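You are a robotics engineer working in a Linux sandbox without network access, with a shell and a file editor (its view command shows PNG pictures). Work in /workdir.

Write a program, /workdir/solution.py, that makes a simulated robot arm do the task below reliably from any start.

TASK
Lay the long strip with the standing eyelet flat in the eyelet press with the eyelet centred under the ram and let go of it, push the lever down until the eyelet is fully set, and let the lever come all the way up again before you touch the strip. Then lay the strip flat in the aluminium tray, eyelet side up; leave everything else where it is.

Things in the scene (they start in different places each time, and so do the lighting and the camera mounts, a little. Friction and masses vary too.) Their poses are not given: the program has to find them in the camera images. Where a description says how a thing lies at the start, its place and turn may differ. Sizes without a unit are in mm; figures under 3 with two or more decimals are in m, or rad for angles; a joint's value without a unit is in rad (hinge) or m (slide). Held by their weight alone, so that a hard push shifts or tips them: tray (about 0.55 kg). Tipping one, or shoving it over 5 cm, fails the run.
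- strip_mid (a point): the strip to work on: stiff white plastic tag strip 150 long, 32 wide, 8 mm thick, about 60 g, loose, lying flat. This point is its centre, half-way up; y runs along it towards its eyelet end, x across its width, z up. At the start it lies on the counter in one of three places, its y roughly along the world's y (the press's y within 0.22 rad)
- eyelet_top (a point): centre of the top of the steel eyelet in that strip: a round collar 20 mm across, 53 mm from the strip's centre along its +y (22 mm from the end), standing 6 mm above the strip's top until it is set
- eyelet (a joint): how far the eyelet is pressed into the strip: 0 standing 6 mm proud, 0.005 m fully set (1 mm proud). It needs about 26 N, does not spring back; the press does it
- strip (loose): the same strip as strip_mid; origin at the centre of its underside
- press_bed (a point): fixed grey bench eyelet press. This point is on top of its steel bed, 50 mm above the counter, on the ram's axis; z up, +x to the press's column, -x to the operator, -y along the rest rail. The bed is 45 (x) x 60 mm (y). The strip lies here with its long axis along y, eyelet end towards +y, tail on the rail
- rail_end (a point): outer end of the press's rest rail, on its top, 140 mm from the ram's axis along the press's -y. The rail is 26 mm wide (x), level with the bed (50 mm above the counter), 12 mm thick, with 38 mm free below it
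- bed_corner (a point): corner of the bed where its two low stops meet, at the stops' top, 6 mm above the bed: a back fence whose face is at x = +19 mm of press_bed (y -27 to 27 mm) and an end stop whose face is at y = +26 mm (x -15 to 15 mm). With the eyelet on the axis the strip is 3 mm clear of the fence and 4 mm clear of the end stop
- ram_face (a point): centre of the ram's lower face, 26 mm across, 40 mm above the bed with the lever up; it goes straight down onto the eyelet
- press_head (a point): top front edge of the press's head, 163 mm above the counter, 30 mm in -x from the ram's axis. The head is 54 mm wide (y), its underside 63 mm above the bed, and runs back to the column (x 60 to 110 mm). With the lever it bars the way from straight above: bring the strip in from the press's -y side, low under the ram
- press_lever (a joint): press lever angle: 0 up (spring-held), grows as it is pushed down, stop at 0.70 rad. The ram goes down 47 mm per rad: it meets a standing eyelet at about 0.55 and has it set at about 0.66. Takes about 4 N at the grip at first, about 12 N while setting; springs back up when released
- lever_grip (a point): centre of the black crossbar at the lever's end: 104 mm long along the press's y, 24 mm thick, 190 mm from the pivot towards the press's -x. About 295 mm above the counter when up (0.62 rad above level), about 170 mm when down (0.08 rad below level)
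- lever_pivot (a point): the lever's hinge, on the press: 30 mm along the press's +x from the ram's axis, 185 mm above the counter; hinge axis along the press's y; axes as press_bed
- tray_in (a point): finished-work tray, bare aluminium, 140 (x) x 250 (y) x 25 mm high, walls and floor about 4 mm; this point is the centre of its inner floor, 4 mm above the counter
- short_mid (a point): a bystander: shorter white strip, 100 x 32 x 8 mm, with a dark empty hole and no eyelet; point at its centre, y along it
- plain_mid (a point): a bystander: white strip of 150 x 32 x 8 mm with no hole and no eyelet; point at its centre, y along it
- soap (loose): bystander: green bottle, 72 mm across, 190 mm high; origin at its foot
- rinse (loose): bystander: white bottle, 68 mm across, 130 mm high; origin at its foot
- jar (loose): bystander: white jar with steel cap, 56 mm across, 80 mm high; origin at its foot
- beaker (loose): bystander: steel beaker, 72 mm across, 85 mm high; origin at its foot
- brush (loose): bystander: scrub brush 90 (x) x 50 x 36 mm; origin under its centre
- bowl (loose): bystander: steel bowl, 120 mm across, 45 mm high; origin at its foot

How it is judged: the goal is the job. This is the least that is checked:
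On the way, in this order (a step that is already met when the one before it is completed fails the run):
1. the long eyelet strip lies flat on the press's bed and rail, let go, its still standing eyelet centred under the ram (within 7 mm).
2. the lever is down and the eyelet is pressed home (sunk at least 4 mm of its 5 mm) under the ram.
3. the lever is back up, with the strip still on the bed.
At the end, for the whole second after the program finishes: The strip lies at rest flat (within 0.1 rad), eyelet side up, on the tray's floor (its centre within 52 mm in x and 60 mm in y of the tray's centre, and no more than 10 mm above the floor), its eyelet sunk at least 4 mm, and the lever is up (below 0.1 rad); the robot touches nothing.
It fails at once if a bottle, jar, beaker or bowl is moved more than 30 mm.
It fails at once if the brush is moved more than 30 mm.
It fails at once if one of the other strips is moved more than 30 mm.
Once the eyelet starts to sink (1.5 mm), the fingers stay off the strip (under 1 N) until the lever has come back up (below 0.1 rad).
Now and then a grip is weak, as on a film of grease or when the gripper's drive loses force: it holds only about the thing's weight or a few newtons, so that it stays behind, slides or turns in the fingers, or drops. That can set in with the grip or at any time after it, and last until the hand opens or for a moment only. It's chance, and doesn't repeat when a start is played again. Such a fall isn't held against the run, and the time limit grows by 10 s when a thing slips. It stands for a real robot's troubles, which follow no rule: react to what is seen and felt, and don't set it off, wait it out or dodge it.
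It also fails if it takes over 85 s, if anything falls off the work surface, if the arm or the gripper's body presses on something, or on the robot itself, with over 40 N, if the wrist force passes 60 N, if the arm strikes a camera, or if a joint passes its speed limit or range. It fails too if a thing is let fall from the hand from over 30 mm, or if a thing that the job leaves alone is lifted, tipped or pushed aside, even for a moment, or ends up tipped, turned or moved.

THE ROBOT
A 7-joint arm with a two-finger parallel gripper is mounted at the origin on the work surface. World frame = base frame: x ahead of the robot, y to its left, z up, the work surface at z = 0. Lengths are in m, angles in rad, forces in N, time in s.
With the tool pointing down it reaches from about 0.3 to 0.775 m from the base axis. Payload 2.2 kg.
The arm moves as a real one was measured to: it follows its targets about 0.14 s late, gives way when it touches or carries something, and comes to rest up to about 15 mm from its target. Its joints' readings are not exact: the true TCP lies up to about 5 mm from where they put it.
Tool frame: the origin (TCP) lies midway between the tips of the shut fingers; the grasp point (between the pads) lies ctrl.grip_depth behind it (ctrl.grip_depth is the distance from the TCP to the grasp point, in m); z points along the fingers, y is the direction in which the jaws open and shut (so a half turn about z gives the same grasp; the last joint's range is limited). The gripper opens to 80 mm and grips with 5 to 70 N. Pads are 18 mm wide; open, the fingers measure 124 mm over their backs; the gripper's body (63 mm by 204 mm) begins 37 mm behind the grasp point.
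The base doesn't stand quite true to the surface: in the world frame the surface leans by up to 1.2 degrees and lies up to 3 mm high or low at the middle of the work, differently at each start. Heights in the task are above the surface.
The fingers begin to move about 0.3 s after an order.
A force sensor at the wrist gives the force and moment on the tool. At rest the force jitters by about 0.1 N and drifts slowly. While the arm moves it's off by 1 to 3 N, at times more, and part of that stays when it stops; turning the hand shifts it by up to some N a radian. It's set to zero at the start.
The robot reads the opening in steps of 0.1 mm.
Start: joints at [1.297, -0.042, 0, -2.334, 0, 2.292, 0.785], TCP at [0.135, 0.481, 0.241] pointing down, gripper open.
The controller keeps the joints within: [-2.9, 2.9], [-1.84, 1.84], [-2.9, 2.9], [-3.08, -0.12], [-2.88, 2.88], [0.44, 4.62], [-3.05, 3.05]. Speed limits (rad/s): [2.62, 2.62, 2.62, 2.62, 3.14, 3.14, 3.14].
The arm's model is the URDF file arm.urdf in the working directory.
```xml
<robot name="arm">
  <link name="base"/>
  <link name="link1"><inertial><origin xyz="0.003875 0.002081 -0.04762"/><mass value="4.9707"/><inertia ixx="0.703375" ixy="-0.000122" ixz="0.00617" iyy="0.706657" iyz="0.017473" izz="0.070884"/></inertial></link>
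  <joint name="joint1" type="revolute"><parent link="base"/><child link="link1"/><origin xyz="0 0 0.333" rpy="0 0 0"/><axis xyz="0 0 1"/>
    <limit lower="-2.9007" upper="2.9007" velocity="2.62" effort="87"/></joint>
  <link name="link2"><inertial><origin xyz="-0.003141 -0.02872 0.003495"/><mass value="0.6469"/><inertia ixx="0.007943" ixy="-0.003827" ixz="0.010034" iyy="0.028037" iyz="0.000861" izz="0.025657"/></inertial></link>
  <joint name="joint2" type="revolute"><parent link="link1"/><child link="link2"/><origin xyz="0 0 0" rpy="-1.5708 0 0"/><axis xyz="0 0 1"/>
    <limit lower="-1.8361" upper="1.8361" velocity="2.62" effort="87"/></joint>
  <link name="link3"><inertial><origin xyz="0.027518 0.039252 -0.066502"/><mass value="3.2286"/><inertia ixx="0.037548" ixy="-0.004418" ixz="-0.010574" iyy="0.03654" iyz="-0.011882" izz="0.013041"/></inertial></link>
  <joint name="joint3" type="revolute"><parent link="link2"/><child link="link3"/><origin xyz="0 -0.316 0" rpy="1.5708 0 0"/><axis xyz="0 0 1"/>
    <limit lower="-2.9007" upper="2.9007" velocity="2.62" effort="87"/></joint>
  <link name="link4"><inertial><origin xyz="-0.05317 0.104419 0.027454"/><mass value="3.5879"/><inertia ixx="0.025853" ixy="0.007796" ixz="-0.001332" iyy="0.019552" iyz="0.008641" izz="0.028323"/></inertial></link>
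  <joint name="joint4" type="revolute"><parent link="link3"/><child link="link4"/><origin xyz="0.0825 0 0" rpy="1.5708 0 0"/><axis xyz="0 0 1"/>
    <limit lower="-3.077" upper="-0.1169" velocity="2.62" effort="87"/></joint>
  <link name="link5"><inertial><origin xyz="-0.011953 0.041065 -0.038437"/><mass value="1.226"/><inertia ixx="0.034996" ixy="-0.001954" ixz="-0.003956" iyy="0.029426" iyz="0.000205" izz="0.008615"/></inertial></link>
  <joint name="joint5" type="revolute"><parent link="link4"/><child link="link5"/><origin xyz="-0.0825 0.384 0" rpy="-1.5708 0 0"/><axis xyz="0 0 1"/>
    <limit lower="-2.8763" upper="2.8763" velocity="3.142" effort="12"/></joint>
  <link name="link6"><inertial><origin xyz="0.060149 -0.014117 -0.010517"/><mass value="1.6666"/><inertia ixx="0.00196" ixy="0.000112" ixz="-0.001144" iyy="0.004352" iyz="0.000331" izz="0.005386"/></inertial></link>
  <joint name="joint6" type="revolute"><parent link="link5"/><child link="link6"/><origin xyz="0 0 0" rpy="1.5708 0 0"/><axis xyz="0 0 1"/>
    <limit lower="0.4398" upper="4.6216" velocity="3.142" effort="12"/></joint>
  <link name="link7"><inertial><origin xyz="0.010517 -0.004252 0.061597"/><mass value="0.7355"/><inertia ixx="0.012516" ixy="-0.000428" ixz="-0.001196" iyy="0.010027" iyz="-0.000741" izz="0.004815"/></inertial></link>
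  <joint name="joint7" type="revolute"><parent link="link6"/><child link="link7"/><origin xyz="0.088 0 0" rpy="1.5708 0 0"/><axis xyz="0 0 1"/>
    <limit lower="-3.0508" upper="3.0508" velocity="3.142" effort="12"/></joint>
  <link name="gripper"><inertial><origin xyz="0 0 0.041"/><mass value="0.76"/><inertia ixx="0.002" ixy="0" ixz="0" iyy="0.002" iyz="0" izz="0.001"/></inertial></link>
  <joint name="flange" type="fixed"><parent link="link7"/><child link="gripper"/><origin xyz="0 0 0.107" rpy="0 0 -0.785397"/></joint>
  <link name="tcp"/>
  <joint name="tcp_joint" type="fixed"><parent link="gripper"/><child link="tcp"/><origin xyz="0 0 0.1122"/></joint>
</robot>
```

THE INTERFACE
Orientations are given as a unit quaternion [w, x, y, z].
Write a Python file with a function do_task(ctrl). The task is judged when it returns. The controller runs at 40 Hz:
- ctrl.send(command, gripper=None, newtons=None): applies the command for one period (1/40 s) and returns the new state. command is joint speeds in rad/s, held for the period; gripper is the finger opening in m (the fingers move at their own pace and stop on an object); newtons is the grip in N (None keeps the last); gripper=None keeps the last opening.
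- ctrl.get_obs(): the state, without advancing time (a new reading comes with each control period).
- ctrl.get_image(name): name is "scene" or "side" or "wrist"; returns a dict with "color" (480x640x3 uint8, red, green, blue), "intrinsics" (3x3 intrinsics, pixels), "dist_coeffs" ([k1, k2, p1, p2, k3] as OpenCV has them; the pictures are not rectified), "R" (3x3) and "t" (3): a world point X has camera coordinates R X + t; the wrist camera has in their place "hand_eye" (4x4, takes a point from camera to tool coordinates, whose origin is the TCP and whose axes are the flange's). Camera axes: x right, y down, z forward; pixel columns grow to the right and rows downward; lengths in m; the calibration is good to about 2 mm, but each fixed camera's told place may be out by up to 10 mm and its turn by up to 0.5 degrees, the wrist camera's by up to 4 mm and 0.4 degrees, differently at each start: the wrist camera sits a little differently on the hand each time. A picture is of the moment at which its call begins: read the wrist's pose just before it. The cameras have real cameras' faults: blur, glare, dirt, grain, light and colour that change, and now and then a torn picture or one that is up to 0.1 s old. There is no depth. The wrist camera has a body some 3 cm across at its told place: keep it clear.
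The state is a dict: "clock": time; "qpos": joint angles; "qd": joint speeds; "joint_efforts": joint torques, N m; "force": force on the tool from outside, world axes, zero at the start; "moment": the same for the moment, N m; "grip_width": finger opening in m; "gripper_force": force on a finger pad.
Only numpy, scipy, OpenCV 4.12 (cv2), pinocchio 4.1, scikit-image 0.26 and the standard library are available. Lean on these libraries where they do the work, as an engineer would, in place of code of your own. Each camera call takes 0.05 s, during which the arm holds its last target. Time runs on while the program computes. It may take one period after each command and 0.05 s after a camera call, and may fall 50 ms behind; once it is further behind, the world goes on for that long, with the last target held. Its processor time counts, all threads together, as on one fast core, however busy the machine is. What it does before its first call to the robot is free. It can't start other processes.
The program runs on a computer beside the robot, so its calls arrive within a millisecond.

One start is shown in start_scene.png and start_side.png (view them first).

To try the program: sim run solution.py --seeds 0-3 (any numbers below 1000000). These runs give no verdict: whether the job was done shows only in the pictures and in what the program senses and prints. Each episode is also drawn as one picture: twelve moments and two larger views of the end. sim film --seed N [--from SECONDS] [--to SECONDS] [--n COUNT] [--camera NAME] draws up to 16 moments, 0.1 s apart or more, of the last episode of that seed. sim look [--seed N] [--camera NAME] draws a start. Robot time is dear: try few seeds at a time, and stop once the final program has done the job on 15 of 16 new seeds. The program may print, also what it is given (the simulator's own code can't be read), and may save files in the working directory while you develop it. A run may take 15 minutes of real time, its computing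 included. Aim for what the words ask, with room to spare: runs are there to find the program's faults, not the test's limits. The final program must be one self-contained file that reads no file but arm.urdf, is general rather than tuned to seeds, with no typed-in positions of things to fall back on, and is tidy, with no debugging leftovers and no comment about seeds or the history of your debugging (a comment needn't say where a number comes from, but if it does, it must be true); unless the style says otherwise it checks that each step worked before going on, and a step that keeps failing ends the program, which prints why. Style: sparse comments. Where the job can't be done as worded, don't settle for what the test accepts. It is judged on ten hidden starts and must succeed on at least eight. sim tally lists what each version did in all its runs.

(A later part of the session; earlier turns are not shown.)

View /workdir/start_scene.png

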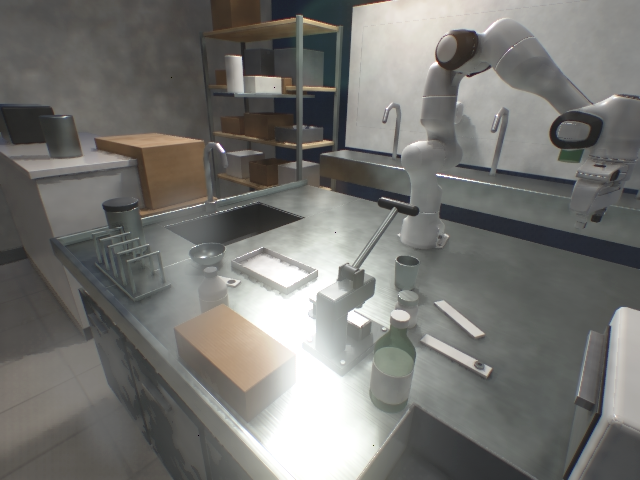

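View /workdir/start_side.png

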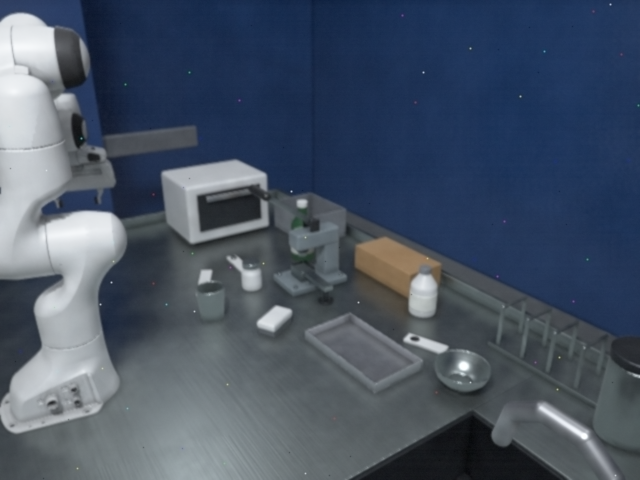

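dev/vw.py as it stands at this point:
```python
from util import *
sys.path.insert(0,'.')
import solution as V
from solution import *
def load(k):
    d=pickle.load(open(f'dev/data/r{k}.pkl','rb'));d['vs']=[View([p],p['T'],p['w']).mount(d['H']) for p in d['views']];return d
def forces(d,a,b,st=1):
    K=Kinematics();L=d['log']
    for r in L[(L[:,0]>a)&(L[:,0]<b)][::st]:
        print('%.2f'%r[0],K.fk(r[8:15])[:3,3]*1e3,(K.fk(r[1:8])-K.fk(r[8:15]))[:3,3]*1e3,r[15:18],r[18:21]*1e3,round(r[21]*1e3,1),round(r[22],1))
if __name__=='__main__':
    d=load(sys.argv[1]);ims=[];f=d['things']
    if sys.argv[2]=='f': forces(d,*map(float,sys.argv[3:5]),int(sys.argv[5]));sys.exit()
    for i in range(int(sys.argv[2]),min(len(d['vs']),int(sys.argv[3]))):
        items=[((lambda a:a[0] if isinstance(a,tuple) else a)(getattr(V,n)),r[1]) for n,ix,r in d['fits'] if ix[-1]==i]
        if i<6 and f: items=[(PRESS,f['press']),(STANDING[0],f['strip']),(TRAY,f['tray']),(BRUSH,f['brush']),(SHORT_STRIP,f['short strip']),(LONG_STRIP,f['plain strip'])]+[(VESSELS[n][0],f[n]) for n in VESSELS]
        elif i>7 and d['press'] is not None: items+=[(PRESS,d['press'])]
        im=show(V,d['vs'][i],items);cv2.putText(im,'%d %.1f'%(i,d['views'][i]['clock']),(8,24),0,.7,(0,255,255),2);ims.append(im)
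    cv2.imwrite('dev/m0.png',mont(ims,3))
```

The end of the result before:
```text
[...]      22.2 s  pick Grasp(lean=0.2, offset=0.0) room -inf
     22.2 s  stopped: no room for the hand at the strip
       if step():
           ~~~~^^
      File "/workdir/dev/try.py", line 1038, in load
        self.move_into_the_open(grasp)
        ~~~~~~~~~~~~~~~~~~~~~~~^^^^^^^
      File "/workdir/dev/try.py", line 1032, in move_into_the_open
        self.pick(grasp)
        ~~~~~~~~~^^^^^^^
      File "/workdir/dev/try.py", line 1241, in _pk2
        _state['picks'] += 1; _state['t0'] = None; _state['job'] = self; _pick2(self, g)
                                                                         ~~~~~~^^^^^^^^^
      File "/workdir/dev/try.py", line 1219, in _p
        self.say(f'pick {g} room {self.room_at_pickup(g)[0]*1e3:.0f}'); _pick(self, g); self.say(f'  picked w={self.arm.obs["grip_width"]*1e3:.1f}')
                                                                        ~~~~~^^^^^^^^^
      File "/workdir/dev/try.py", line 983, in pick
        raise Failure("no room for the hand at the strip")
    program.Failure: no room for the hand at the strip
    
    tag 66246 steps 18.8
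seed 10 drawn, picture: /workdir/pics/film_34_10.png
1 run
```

```bash
cd /workdir; python3 dev/vw.py 9 8 11; cp dev/m0.png dev/m1.png; python3 dev/vw.py 9 19 25; cp dev/m0.png dev/m2.png; python3 dev/vw.py 10 10 12; python3 dev/vw.py 9 f 15.8 17.1 4
```

View /workdir/dev/m1.png

View /workdir/dev/m2.png

View /workdir/dev/m0.png

```text
15.82 [ 543.5 -270.1    6.5] [-0.3  0.1  0.6] [-1.1 -0.3  1.1] [-316.4  393.2   92.2] 43.9 0.6
15.93 [ 543.5 -270.1    6.6] [-0.3  0.1  0.5] [-0.8 -0.3  0.6] [-361.1  336.5   64.7] 34.7 0.4
16.02 [ 543.5 -270.1    6.6] [-0.3  0.1  0.5] [-0.7 -0.3  0.5] [-364.2  316.6   57.2] 31.1 60.0
16.12 [ 543.5 -270.2    6.6] [-0.4  0.1  0.9] [-0.8 -0.1 -0.4] [-403.3  341.7   70.3] 31.1 60.0
16.23 [ 544.1 -270.3    8.8] [-0.9  0.2  3. ] [-0.2 -0.7 -2.6] [-640.4  223.6   -3.2] 31.1 60.0
16.32 [ 544.2 -269.6   16.6] [-1.  -0.4  4.2] [-0.3 -1.2 -1.3] [-592.7  233.    24.9] 31.1 60.0
16.43 [ 544.1 -269.3   28. ] [-0.9 -0.8  2.9] [-1.2  0.6  0.2] [-566.3  214.    12.6] 31.1 60.0
16.52 [ 543.6 -269.4   38.5] [-0.4 -0.6  2. ] [-0.1 -0.4 -0.9] [-551.2  215.2   18.2] 31.1 60.0
16.62 [ 542.9 -269.8   45.8] [ 0.3 -0.2  0.3] [-0.6 -0.4 -0.3] [-538.   223.4   24.3] 31.1 60.0
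16.73 [ 543.  -269.9   47.3] [ 0.1 -0.1 -0.2] [-0.8 -0.3 -1.3] [-497.9  277.3   57.2] 31.1 60.0
16.82 [ 543.  -269.9   47.2] [ 0.2 -0.2 -0.1] [-0.4 -0.9 -1.1] [-576.2  237.8   22.5] 31.1 60.0
17.09 [ 543.  -269.9   47.2] [ 0.2 -0.2 -0.1] [-0.3 -1.2 -1.2] [-572.5  221.5   16.4] 31.1 60.0
```

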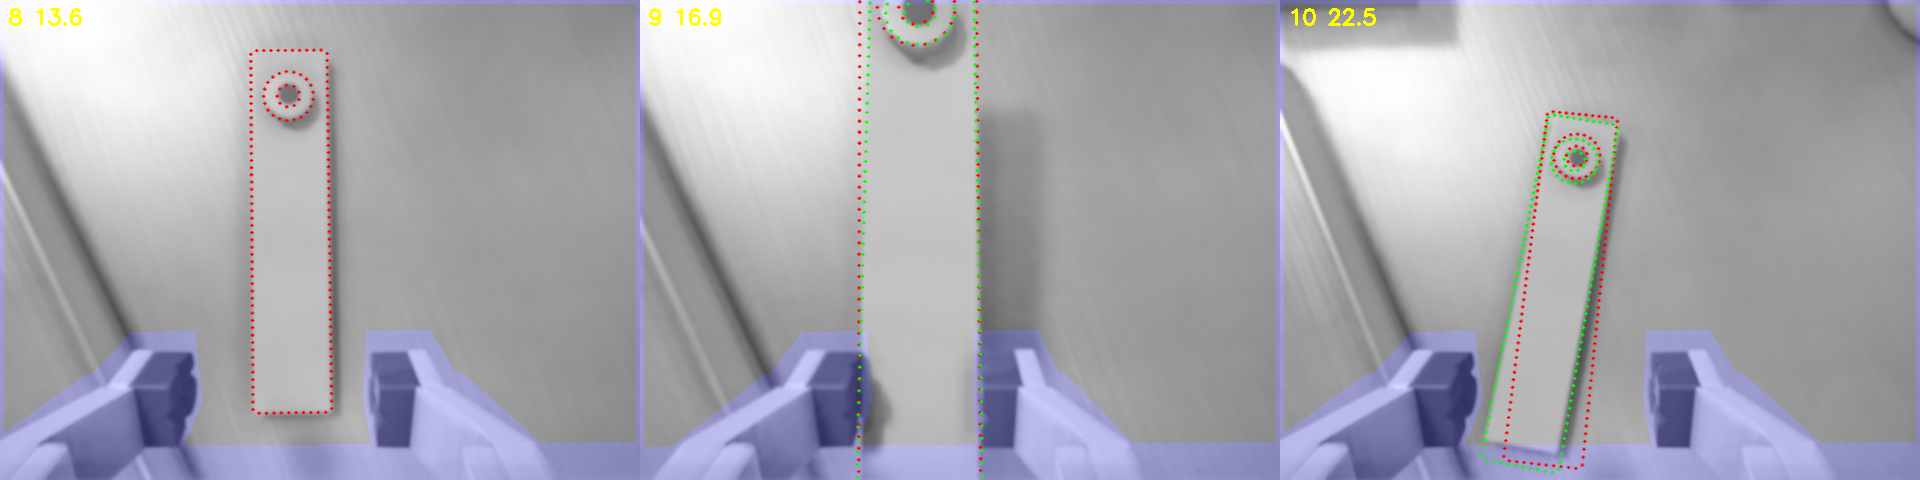

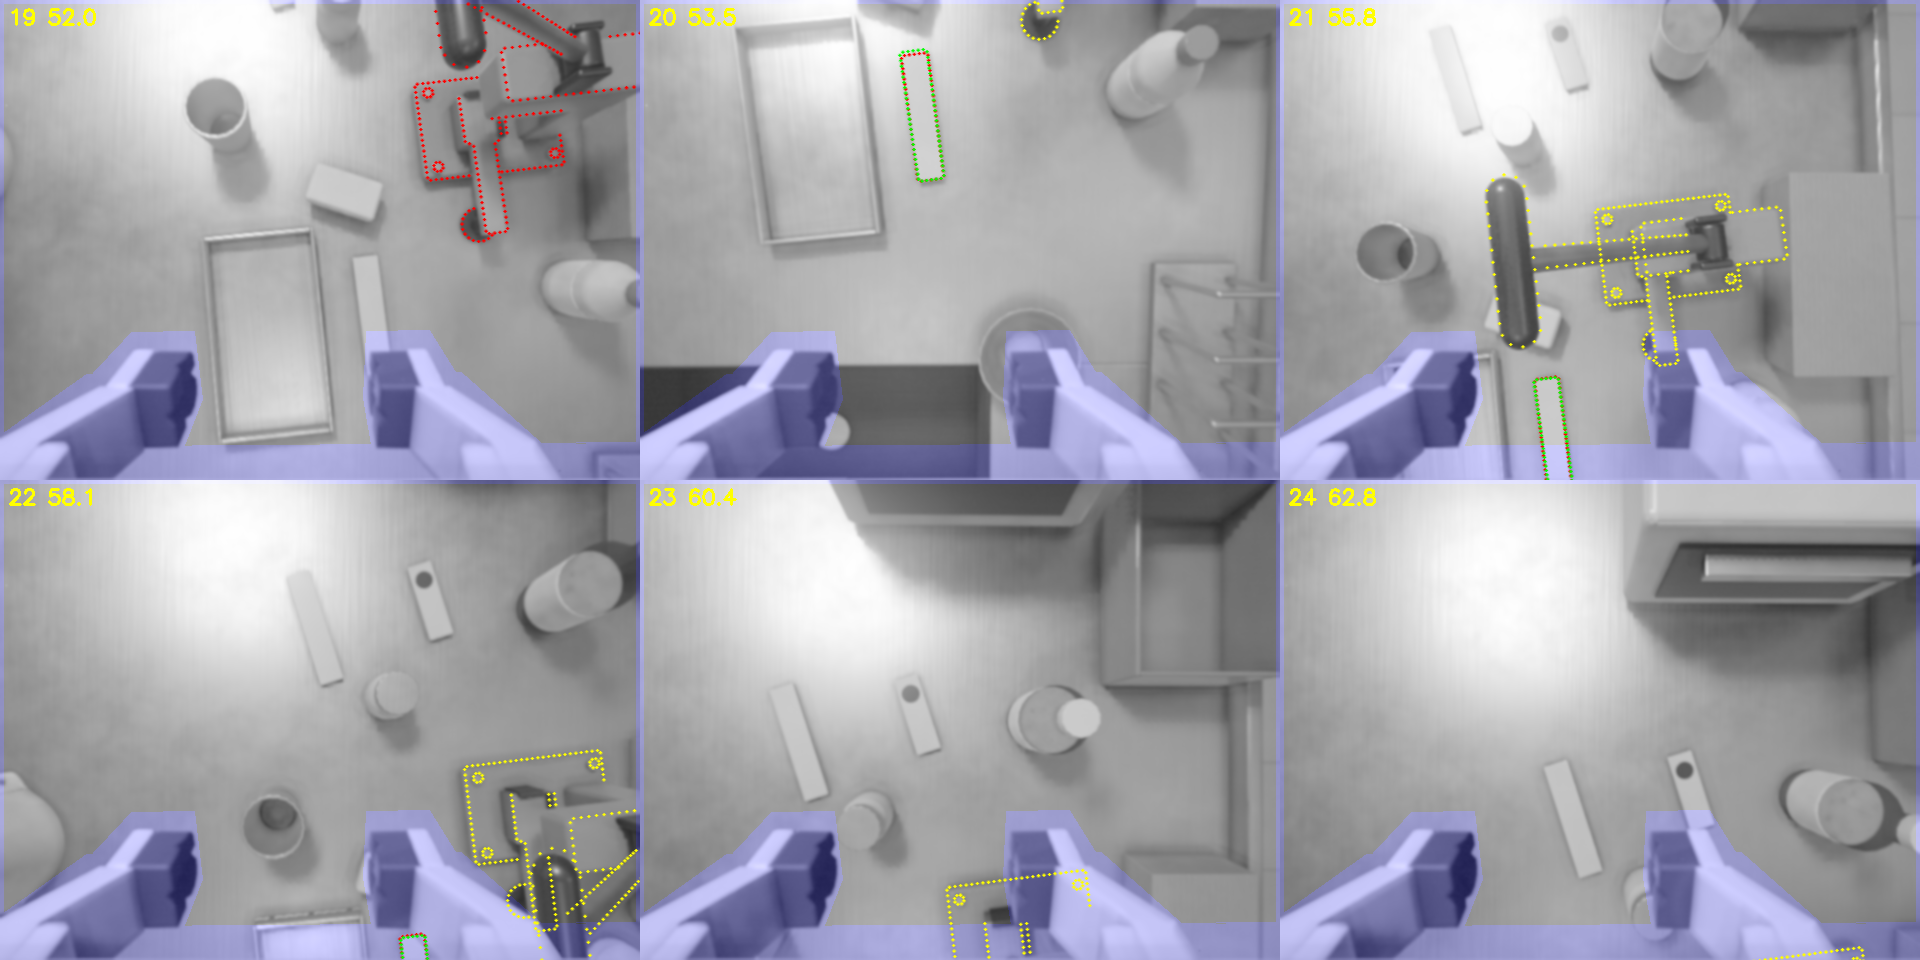

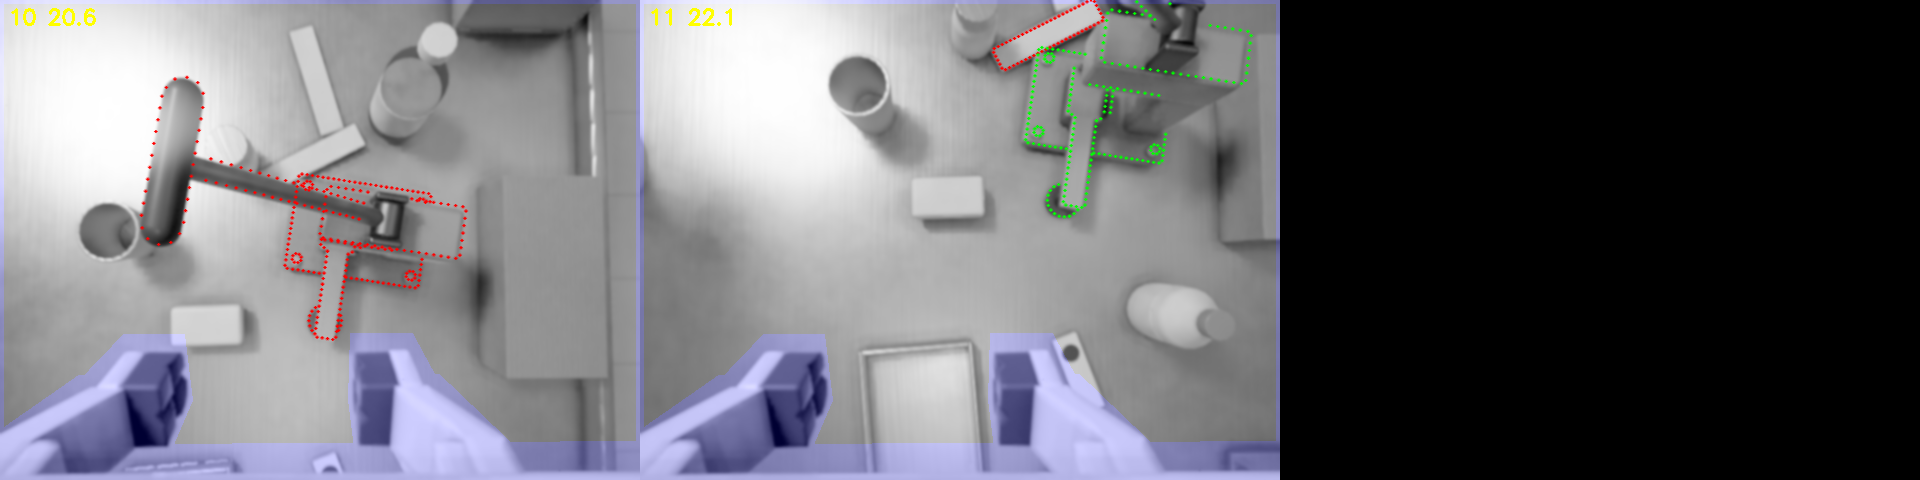

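```bash
cd /workdir && wc -l solution.py && sed -n 1,420p solution.py
```

```bash
cd /workdir && sed -n 420,800p solution.py
```

```bash
cd /workdir && sed -n 800,1200p solution.py; sim tally
```

```text
1193 solution.py
"""Set the eyelet of a tag strip in a bench press, then lay the strip in the tray.

Things are found by fitting edge models to wrist pictures, heights are found by touch, and every
grasp and route is checked for clearance against what was found.
"""
import itertools
from collections import namedtuple

import cv2
import numpy as np
import pinocchio as pin
from scipy import fft, ndimage
from scipy.sparse import csgraph

MM = 1e-3
DT = 1 / 40

BED, TRAY_FLOOR = 0.050, 0.004
STRIP_HALF, STRIP_WIDTH, STRIP_THICK, EYELET_Y = 0.075, 0.032, 0.008, 0.053
PIVOT, LEVER_LENGTH, LEVER_RISE, BAR_RADIUS = np.array([0.030, 0, 0.185]), 0.190, 0.62, 0.012
WORK_LOW, WORK_HIGH = np.array([0.22, -0.53]), np.array([0.84, 0.53])
OPEN, GRIP_NEWTONS = 0.048, 60


class Failure(Exception):
    pass


class Slip(Exception):
    pass


# ---------------------------------------------------------------- geometry

def pose(p=(0, 0, 0), yaw=0.0, pitch=0.0):
    T = np.eye(4)
    T[:3, :3] = pin.exp3(np.array([0.0, 0.0, yaw])) @ pin.exp3(np.array([pitch, 0.0, 0.0]))
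    T[:3, 3] = p
    return T


def hand(p, lean):
    """Tool pose with the jaws along x, the camera on the +y side and the wrist leaning to -y."""
    return pose(p, pitch=lean) @ np.array([[0, 1, 0, 0], [1, 0, 0, 0], [0, 0, -1, 0], [0, 0, 0, 1.0]])


def apply(T, points):
    return np.asarray(points) @ T[:3, :3].T + T[:3, 3]


def inv(T):
    return np.linalg.inv(T)


def raised(T, height):
    return pose((0, 0, height)) @ T


def yaw_of(T):
    return np.arctan2(T[1, 0], T[0, 0])


def apart(A, B):
    return np.linalg.norm((A - B)[:2, 3])


def unit(v):
    return v / (np.linalg.norm(v, axis=-1, keepdims=True) + 1e-12)


def corners(x0, x1, y0, y1, z0, z1):
    return np.array(list(itertools.product((x0, x1), (y0, y1), (z0, z1)))) * MM


def bar_centre(angle):
    return PIVOT + LEVER_LENGTH * np.array([-np.cos(LEVER_RISE - angle), 0, np.sin(LEVER_RISE - angle)])


# ---------------------------------------------------------------- edge models

class Shape:
    """The edges of a thing, and the boxes that hide them, in its own frame. Arguments are in mm."""

    def __init__(self, step=7):
        self.step = step
        self.rows = np.zeros((0, 8))
        self.solids = []

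    def _add(self, points, tangents, radius, weight):
        n = len(points)
        rows = np.c_[points * MM, np.broadcast_to(unit(tangents), (n, 3)), np.full(n, radius * MM), np.full(n, weight)]
        self.rows = np.vstack([self.rows, rows])
        return self

    def line(self, a, b, weight=1.0, radius=0.0):
        a, b = np.array(a, float), np.array(b, float)
        n = max(1, round(np.linalg.norm(b - a) / self.step))
        return self._add(a + np.outer((np.arange(n) + 0.5) / n, b - a), b - a, radius, weight)

    def path(self, points, weight=1.0):
        for a, b in zip(points, points[1:]):
            self.line(a, b, weight)
        return self

    def rect(self, x0, x1, y0, y1, z, weight=1.0):
        return self.path([(x0, y0, z), (x1, y0, z), (x1, y1, z), (x0, y1, z), (x0, y0, z)], weight)

    def ring(self, x, y, z, r, weight=1.0, arc=(0, 2)):
        span = np.pi * (arc[1] - arc[0])
        n = max(round(1.3 * span), round(span * r / self.step))
        a = np.pi * arc[0] + span * (np.arange(n) + 0.5) / n
        c, s = np.cos(a), np.sin(a)
        return self._add(np.c_[x + r * c, y + r * s, np.full(n, z)], np.c_[-s, c, np.zeros(n)], 0, weight)

    def bar(self, a, b, r, weight=1.0):
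        return self.line(a, b, weight, r).line(a, b, weight, -r)

    def solid(self, x0, x1, y0, y1, z0, z1):
        self.solids.append(np.array([[x0, y0, z0], [x1, y1, z1]]) * MM)
        return self

    def outline(self, eye):
        """Points, tangents and weights of the edges that can be seen from eye."""
        points, tangents = self.rows[:, :3], self.rows[:, 3:6]
        points = points + self.rows[:, 6:7] * unit(np.cross(tangents, points - eye))
        seen = np.ones(len(points), bool)
        for low, high in self.solids:
            ends = (np.array([low + 0.4 * MM, high - 0.4 * MM])[:, None] - eye) / (points - eye + 1e-12)
            near, far = ends.min(0).max(1), ends.max(0).min(1)
            seen &= ~((near < far) & (near < 1) & (far > 0))
        return points[seen], tangents[seen], self.rows[seen, 7]


def add_lever(shape, weight):
    x, _, z = centre = bar_centre(0) / MM
    shape.bar((x, -40, z), (x, 40, z), 12, weight)
    shape.ring(x, 40, z, 12, weight, (0, 1)).ring(x, -40, z, 12, weight, (1, 2))
    return shape.bar(0.85 * PIVOT / MM + 0.15 * centre, 0.1 * PIVOT / MM + 0.9 * centre, 7, weight / 2)


def press_shape():
    """Origin on the counter, under the ram. The rounded edges of the casting count for less."""
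    s = Shape()
    s.solid(-63, 112, -61, 61, 0, 20).rect(-64, 113, -63, 63, 21, 0.4)
    for x in (-50, 100):
        s.ring(x, -48, 26, 6).ring(x, 48, 26, 6)
    s.solid(-22.5, 22.5, -30, 30, 21, 50).solid(-13, 13, -140, -30, 38, 50)
    s.path([(-22.5, 30, 50), (-22.5, -30, 50), (-13, -30, 50), (-13, -140, 50)])
    s.path([(22.5, -30, 50), (13, -30, 50), (13, -140, 50)])
    s.line((-13, -140, 50), (13, -140, 50), 2).ring(0, -125.5, 4, 22)
    s.line((19, -27, 56), (19, 27, 56), 0.6).line((26, -27, 56), (26, 27, 56), 0.6)
    s.solid(-27, 107, -24, 24, 116, 160).rect(-27, 108, -25, 25, 162, 0.4).line((-24, -24, 115.5), (56, -24, 115.5), 0.3)
    s.solid(60, 108, -24, 24, 21, 116).solid(14, 44, -25, 25, 163, 197)
    return add_lever(s, 0.6)


def strip_shape(half):
    s = Shape(6)
    for side in (-1, 1):
        s.line((16 * side, -half, 8), (16 * side, half, 8)).line((-15, half * side, 8), (15, half * side, 8), 2)
    return s


def eyelet_strip(proud):
    """The strip from close by: all its edges, and those alone that fix its place lengthwise."""
    whole, marks = Shape(3), Shape(3)
    for s in whole, marks:
        s.solid(-16, 16, -75, 75, 0, 8).ring(0, 53, 8 + proud, 10, 1.5).ring(0, 53, 8 + proud, 4.5, 1.5)
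        for y in (-75, 75):
            s.line((-15, y, 8), (15, y, 8), 2).line((-15, y, 0), (15, y, 0))
    for x in (-16, 16):
        whole.line((x, -75, 8), (x, 75, 8))
    return whole, marks


def vessel_shape(rings, wall):
    s = Shape()
    for z, r, weight in rings:
        s.ring(0, 0, z, r, weight)
    z0, z1, r = wall
    return s.bar((0, 0, z0), (0, 0, z1), r, 0.6).solid(-0.7 * r, 0.7 * r, -0.7 * r, 0.7 * r, z0, z1)


def finger_shape(opening):
    s = Shape(2.5)
    for side in (-1, 1):
        for points in ([(7.5, 1, -2), (7.5, 13.9, -2), (8.6, 13.7, -17)],
                       [(7.5, 9.3, -2), (8.8, 8.2, -17.7), (-8.8, 7.7, -17.7), (-8.8, 0.3, -17.7), (-8.8, 0, -10)]):
            s.path([(x, side * (opening / MM / 2 + y), z) for x, y, z in points])
    return s


PRESS, LEVER = press_shape(), add_lever(Shape(4), 1)
TRAY = Shape().rect(-70, 70, -125, 125, 25).rect(-66, 66, -121, 121, 25)
BRUSH = Shape().rect(-44, 44, -24, 24, 34)
LONG_STRIP, SHORT_STRIP = strip_shape(75), strip_shape(50).ring(0, 28, 8, 11)
STRIP_ENDS = [Shape(6).path([(-16, 35 * k, 8), (-16, 75 * k, 8), (16, 75 * k, 8), (16, 35 * k, 8)]) for k in (-1, 1)]
STANDING, PRESSED = eyelet_strip(6), eyelet_strip(1)
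Vessel = namedtuple("Vessel", "shape radius height")
VESSELS = {
    "soap": Vessel(vessel_shape([(190, 16.5, 2), (93, 35, 0.5), (8, 35, 0.5)], (8, 115, 36)), 0.036, 0.190),
    "bowl": Vessel(vessel_shape([(45, 60, 1), (45, 56, 1), (5, 24, 0.5)], (0, 4, 24)), 0.060, 0.045),
    "rinse": Vessel(vessel_shape([(130, 16, 2), (8, 33, 1)], (8, 85, 34)), 0.034, 0.130),
    "beaker": Vessel(vessel_shape([(85, 36, 1), (85, 32, 1), (4, 28, 0.4)], (10, 75, 32)), 0.036, 0.085),
    "jar": Vessel(vessel_shape([(80, 26, 1.5), (6, 27, 0.5)], (6, 65, 28)), 0.028, 0.080),
}


# ---------------------------------------------------------------- pictures

EDGE = 0.025  # contrast per pixel that counts as half an edge


class View:
    """A rectified wrist picture, its contrast gradient, and a mask of the pixels that may be used."""

    def __init__(self, pictures, tool, opening):
        self.K, self.tool, self.opening = pictures[0]["intrinsics"], tool, opening
        grey = sum(p["color"].astype(np.float32) for p in pictures) @ np.float32([0.3, 0.45, 0.25]) / len(pictures)
        self.grey = cv2.GaussianBlur(cv2.undistort(grey, self.K, pictures[0]["dist_coeffs"]), (0, 0), 1.0)
        self.floor = 0.1 * float(self.grey.mean()) + 3.0
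        level = cv2.blur(cv2.blur(self.grey, (13, 13)), (13, 13)) + self.floor
        self.gradient = cv2.merge([cv2.Sobel(self.grey, -1, 1 - k, k, scale=1 / 8) / level for k in (0, 1)])

    def place(self, camera):
        self.camera = camera
        self.valid = np.zeros(self.grey.shape, np.uint8)
        self.valid[4:-4, 4:-4] = 1
        return self

    def mount(self, hand_eye):
        self.place(self.tool @ hand_eye)
        gap = self.opening / MM / 2
        for side in (-1, 1):
            for profile in ([(-1, 1), (16, 1), (-1, -19), (17, -19)], [(8, -17), (18, -17), (8, -46), (28, -46)]):
                self.hide(self.tool, np.array([(x, side * (gap + y), z) for x in (-11, 11) for y, z in profile]) * MM)
        self.hide(self.tool, corners(0, 19, -100, 100, -46, -45))
        return self

    def hide(self, T, points):
        uv, local = self.project(apply(T, points))
        if local[:, 2].min() > 0.01:
            cv2.fillConvexPoly(self.valid, cv2.convexHull(uv.astype(np.int32)), 0)

    def project(self, points):
        local = (points - self.camera[:3, 3]) @ self.camera[:3, :3]
        return local[..., :2] / np.maximum(local[..., 2:], 0.01) * np.diag(self.K)[:2] + self.K[:2, 2], local

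    @staticmethod
    def sample(image, uv, mode=cv2.INTER_LINEAR):
        values = cv2.remap(image, uv.reshape(len(uv), -1, 2).astype(np.float32), None, mode)
        return values.reshape(uv.shape[:-1] + image.shape[2:])

    def sees(self, uv):
        return self.sample(self.valid, uv, cv2.INTER_NEAREST) > 0

    def edges(self, shape, T, reach):
        """For each visible model point: its weight, the edge strength across it, and its pixels of shift per metre."""
        points, tangents, weights = shape.outline(apply(inv(T), self.camera[:3, 3]))
        points, tangents = apply(T, points), tangents @ T[:3, :3].T
        uv, local = self.project(points)
        keep = self.sees(uv) & (local[:, 2] > 0.03)
        if not keep.any():
            return None
        points, tangents, weights, uv, local = (a[keep] for a in (points, tangents, weights, uv, local))
        along = unit(self.project(points + MM * tangents)[0] - uv)
        normal = along[:, ::-1] * [-1, 1]
        grid = (uv[:, None, None] + np.arange(-reach, reach + 1)[:, None, None] * normal[:, None, None]
                + np.array([-2.0, 0, 2])[:, None] * along[:, None, None])
        gradient = self.sample(self.gradient, grid).mean(2)
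        across, lengthwise = (np.einsum("nkd,nd->nk", gradient, d) for d in (normal, along))
        strength = across * across / (np.hypot(across, 2 * lengthwise) + 1e-6)
        pull = normal * np.diag(self.K)[:2] / local[:, 2:]
        pull = np.c_[pull, -(pull * local[:, :2]).sum(1) / local[:, 2]] @ self.camera[:3, :3].T
        return points, weights, strength * self.sees(grid[:, :, 1]), pull


def match_edges(shape, T, views, reach):
    """The nearest strong edge within reach pixels of each model point: its offset and how sure it is."""
    found = [e for e in (view.edges(shape, T, reach) for view in views) if e is not None]
    if not found:
        return None
    points, weights, strength, pull = map(np.concatenate, zip(*found))
    offsets = np.arange(1 - reach, reach)
    left, mid, right = strength[:, :-2], strength[:, 1:-1], strength[:, 2:]
    ridge = mid * ((mid >= left) & (mid > right))
    k = np.argmax(np.sqrt(ridge) * np.exp(-1.5 * (offsets / reach) ** 2), 1)
    left, mid, right, ridge = (a[np.arange(len(k)), k] for a in (left, mid, right, ridge))
    offset = offsets[k] + np.clip(0.5 * (right - left) / (2 * mid - left - right + 1e-9), -0.5, 0.5)
    return points, weights, pull, offset, ridge ** 2 / (ridge ** 2 + EDGE ** 2)


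def fit(shape, T, views, spread, reaches, prior=None):
    """Pull a model onto the pictures' edges. spread: how far it may shift and turn from prior, on its own axes."""
    prior = T if prior is None else prior
    stiffness = np.maximum(spread, 1e-6) ** -2.0
    for reach in reaches:
        matched = match_edges(shape, T, views, reach)
        if matched is None:
            break
        points, weights, pull, offset, sure = matched
        pull = pull @ T[:3, :3]
        J = np.c_[pull, np.cross(apply(inv(T), points), pull)]
        back, step = pin.log6(inv(T) @ prior).vector, np.zeros(6)
        for scale in (reach, reach / 2, reach / 3, reach / 4):
            w = 0.25 * weights * sure / (1 + ((offset - J @ step) / scale) ** 2) ** 2
            step = np.linalg.solve(J.T @ (J * w[:, None]) + np.diag(stiffness), J.T @ (w * offset) + stiffness * back)
        T = T @ pin.exp6(step).homogeneous
    return T


def support(shape, T, views, doubt=0.3):
    """How well the pictures bear out a model's visible edges, 0 to 1. doubt marks down one that is mostly hidden."""
    matched = match_edges(shape, T, views, 4)
    if matched is None:
        return 0.0
    _, weights, _, offset, sure = matched
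    return float(weights @ (sure * np.exp(-(offset / 2) ** 2)) / (weights.sum() + doubt * shape.rows[:, 7].sum()))


def ranked(shape, guesses, views, spread, reaches=(7, 4, 3), prior=None):
    fits = [fit(shape, T, views, spread, reaches, prior) for T in guesses]
    return sorted(((support(shape, T, views), T) for T in fits), key=lambda found: -found[0])


def refine(shape, T, views, spread, shift=0.005):
    """The best fit from a ring of starts around T, with its support."""
    guesses = [T @ pose((x, y, 0)) for x in (0, -shift, shift) for y in (0, -shift, shift)]
    return ranked(shape, guesses, views, spread, (12, 7, 4, 3), T)[0]


def calibrate(views, hand_eye):
    """The camera's true seat on the hand, from where the fingers appear."""
    for view in views:
        view.place(hand_eye)
    fingers, spread = finger_shape(views[0].opening), [3 * MM] * 3 + [0.004, 0, 0.004]
    guesses = [pose(np.array(p) * MM) for p in itertools.product((-3, 0, 3), (-3, 0, 3), (-2, 2))]
    rough = ranked(fingers, guesses, views[::2], spread, (10, 5), pose())[0][1]
    return inv(fit(fingers, rough, views, spread, (5, 4, 3), pose())) @ hand_eye


class EdgeMaps:
    """Edge directions of several views, laid on level planes over the workspace, to search for things in."""
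    CELL, CORNER, SIZE = 0.003, WORK_LOW - 0.11, (432, 270)

    def __init__(self, views):
        self.views, self.planes = views, {}

    def hide(self, T, points):
        self.planes.clear()
        for view in self.views:
            view.hide(T, points)

    def plane(self, z):
        if z not in self.planes:
            grid = np.array([[self.CELL, 0, self.CORNER[0]], [0, self.CELL, self.CORNER[1]], [0, 0, z], [0, 0, 1]])
            total, count = np.zeros(self.SIZE, np.complex64), np.zeros(self.SIZE, np.float32)
            for view in self.views:
                H = view.K @ inv(view.camera)[:3] @ grid
                grey, valid = (cv2.warpPerspective(a, H, self.SIZE[::-1], flags=cv2.INTER_LINEAR | cv2.WARP_INVERSE_MAP)
                               for a in (view.grey, view.valid))
                valid, tone = cv2.erode(valid, None), np.log(grey + view.floor)
                gx, gy = (cv2.Sobel(tone, -1, 1 - k, k, scale=1 / 8) for k in (0, 1))
                total += (gx + 1j * gy) ** 2 * (valid / (gx * gx + gy * gy + (2 * EDGE) ** 2))
                count += valid
            field = (total / (count + 0.7)).view(np.float32).reshape(*self.SIZE, 2)
            field = cv2.GaussianBlur(field, (0, 0), 0.7) - cv2.blur(field, (11, 11))
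            self.planes[z] = fft.fft2(field.view(np.complex64)[..., 0])
        return self.planes[z]

    def search(self, shape, levels, yaws, count, base=0.0):
        """The best placements of a model standing at height base, judged by its level edges at the given heights."""
        points, tangents, weights = shape.outline(np.array([0, -0.05, 0.6]))
        layers = [(base + z, (np.abs(points[:, 2] - z) < 0.006) & (np.abs(tangents[:, 2]) < 0.1)) for z in levels]
        scores = []
        for yaw in yaws:
            cells = np.rint(apply(pose(yaw=yaw), points) / self.CELL).astype(int)
            phase = -weights * np.exp(2j * (np.arctan2(tangents[:, 1], tangents[:, 0]) + yaw))
            spectrum = 0
            for z, k in layers:
                template = np.zeros(self.SIZE, np.complex64)
                np.add.at(template, (cells[k, 1], cells[k, 0]), phase[k])
                spectrum = spectrum + self.plane(z) * fft.fft2(template).conj()
            scores.append(fft.ifft2(spectrum).real)
        best, turn = np.max(scores, 0), np.argmax(scores, 0)
        rows, cols = np.nonzero(best == ndimage.maximum_filter(best, 9))
        xy = self.CORNER + self.CELL * np.c_[cols, rows]
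        inside = np.all((xy > WORK_LOW) & (xy < WORK_HIGH), 1)
        order = [k for k in np.argsort(-best[rows, cols]) if inside[k]][:count]
        return [pose([*xy[k], base], yaws[turn[rows[k], cols[k]]]) for k in order]


# ---------------------------------------------------------------- finding things

STANDS = [0.01, 0.01, 0.006, 0.015, 0.015, 0.05]
TILTED = [0.01, 0.01, 0.015, 0.2, 0.1, 0.05]
ALL_ROUND = np.arange(-1.56, 1.56, 0.08)


def contrast_on_strip(T, y, views):
    a, r = np.meshgrid(np.arange(12) * np.pi / 6, np.array([3, 5, 8, 10]) * MM)
    disc = apply(T, np.c_[(r * np.cos(a)).ravel(), y + (r * np.sin(a)).ravel(), np.full(a.size, 0.011)])
    spots = [(view, view.project(disc)[0]) for view in views]
    values = [np.linalg.norm(view.sample(view.gradient, uv), axis=-1).mean() for view, uv in spots if view.sees(uv).all()]
    return sorted(values)[(len(values) - 1) // 2] if values else 0.0


def long_strips(maps, bases=(0.0,), spread=STANDS):
    """Each long strip in view, y towards its more marked end, and how much that end stands out; the most marked first."""
    guesses = [T for base in bases for T in maps.search(LONG_STRIP, [STRIP_THICK], ALL_ROUND, 8, base)]
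    strips = []
    for score, T in ranked(LONG_STRIP, guesses, maps.views, spread):
        if score < 0.4 or min(support(end, T, maps.views) for end in STRIP_ENDS) < 0.55 * score:
            continue
        if all(apart(T, other) > 0.12 or abs(T[:2, 0] @ (T - other)[:2, 3]) > 0.025 for _, other in strips):
            tail, *middle, head = (contrast_on_strip(T, y, maps.views) for y in (-EYELET_Y, -0.02, 0.02, EYELET_Y))
            mark = score * max(head, tail) / (max(*middle, min(head, tail)) + 0.005)
            strips.append((mark, T if head > tail else T @ pose(yaw=np.pi)))
    return sorted(strips, key=lambda found: -found[0])
```

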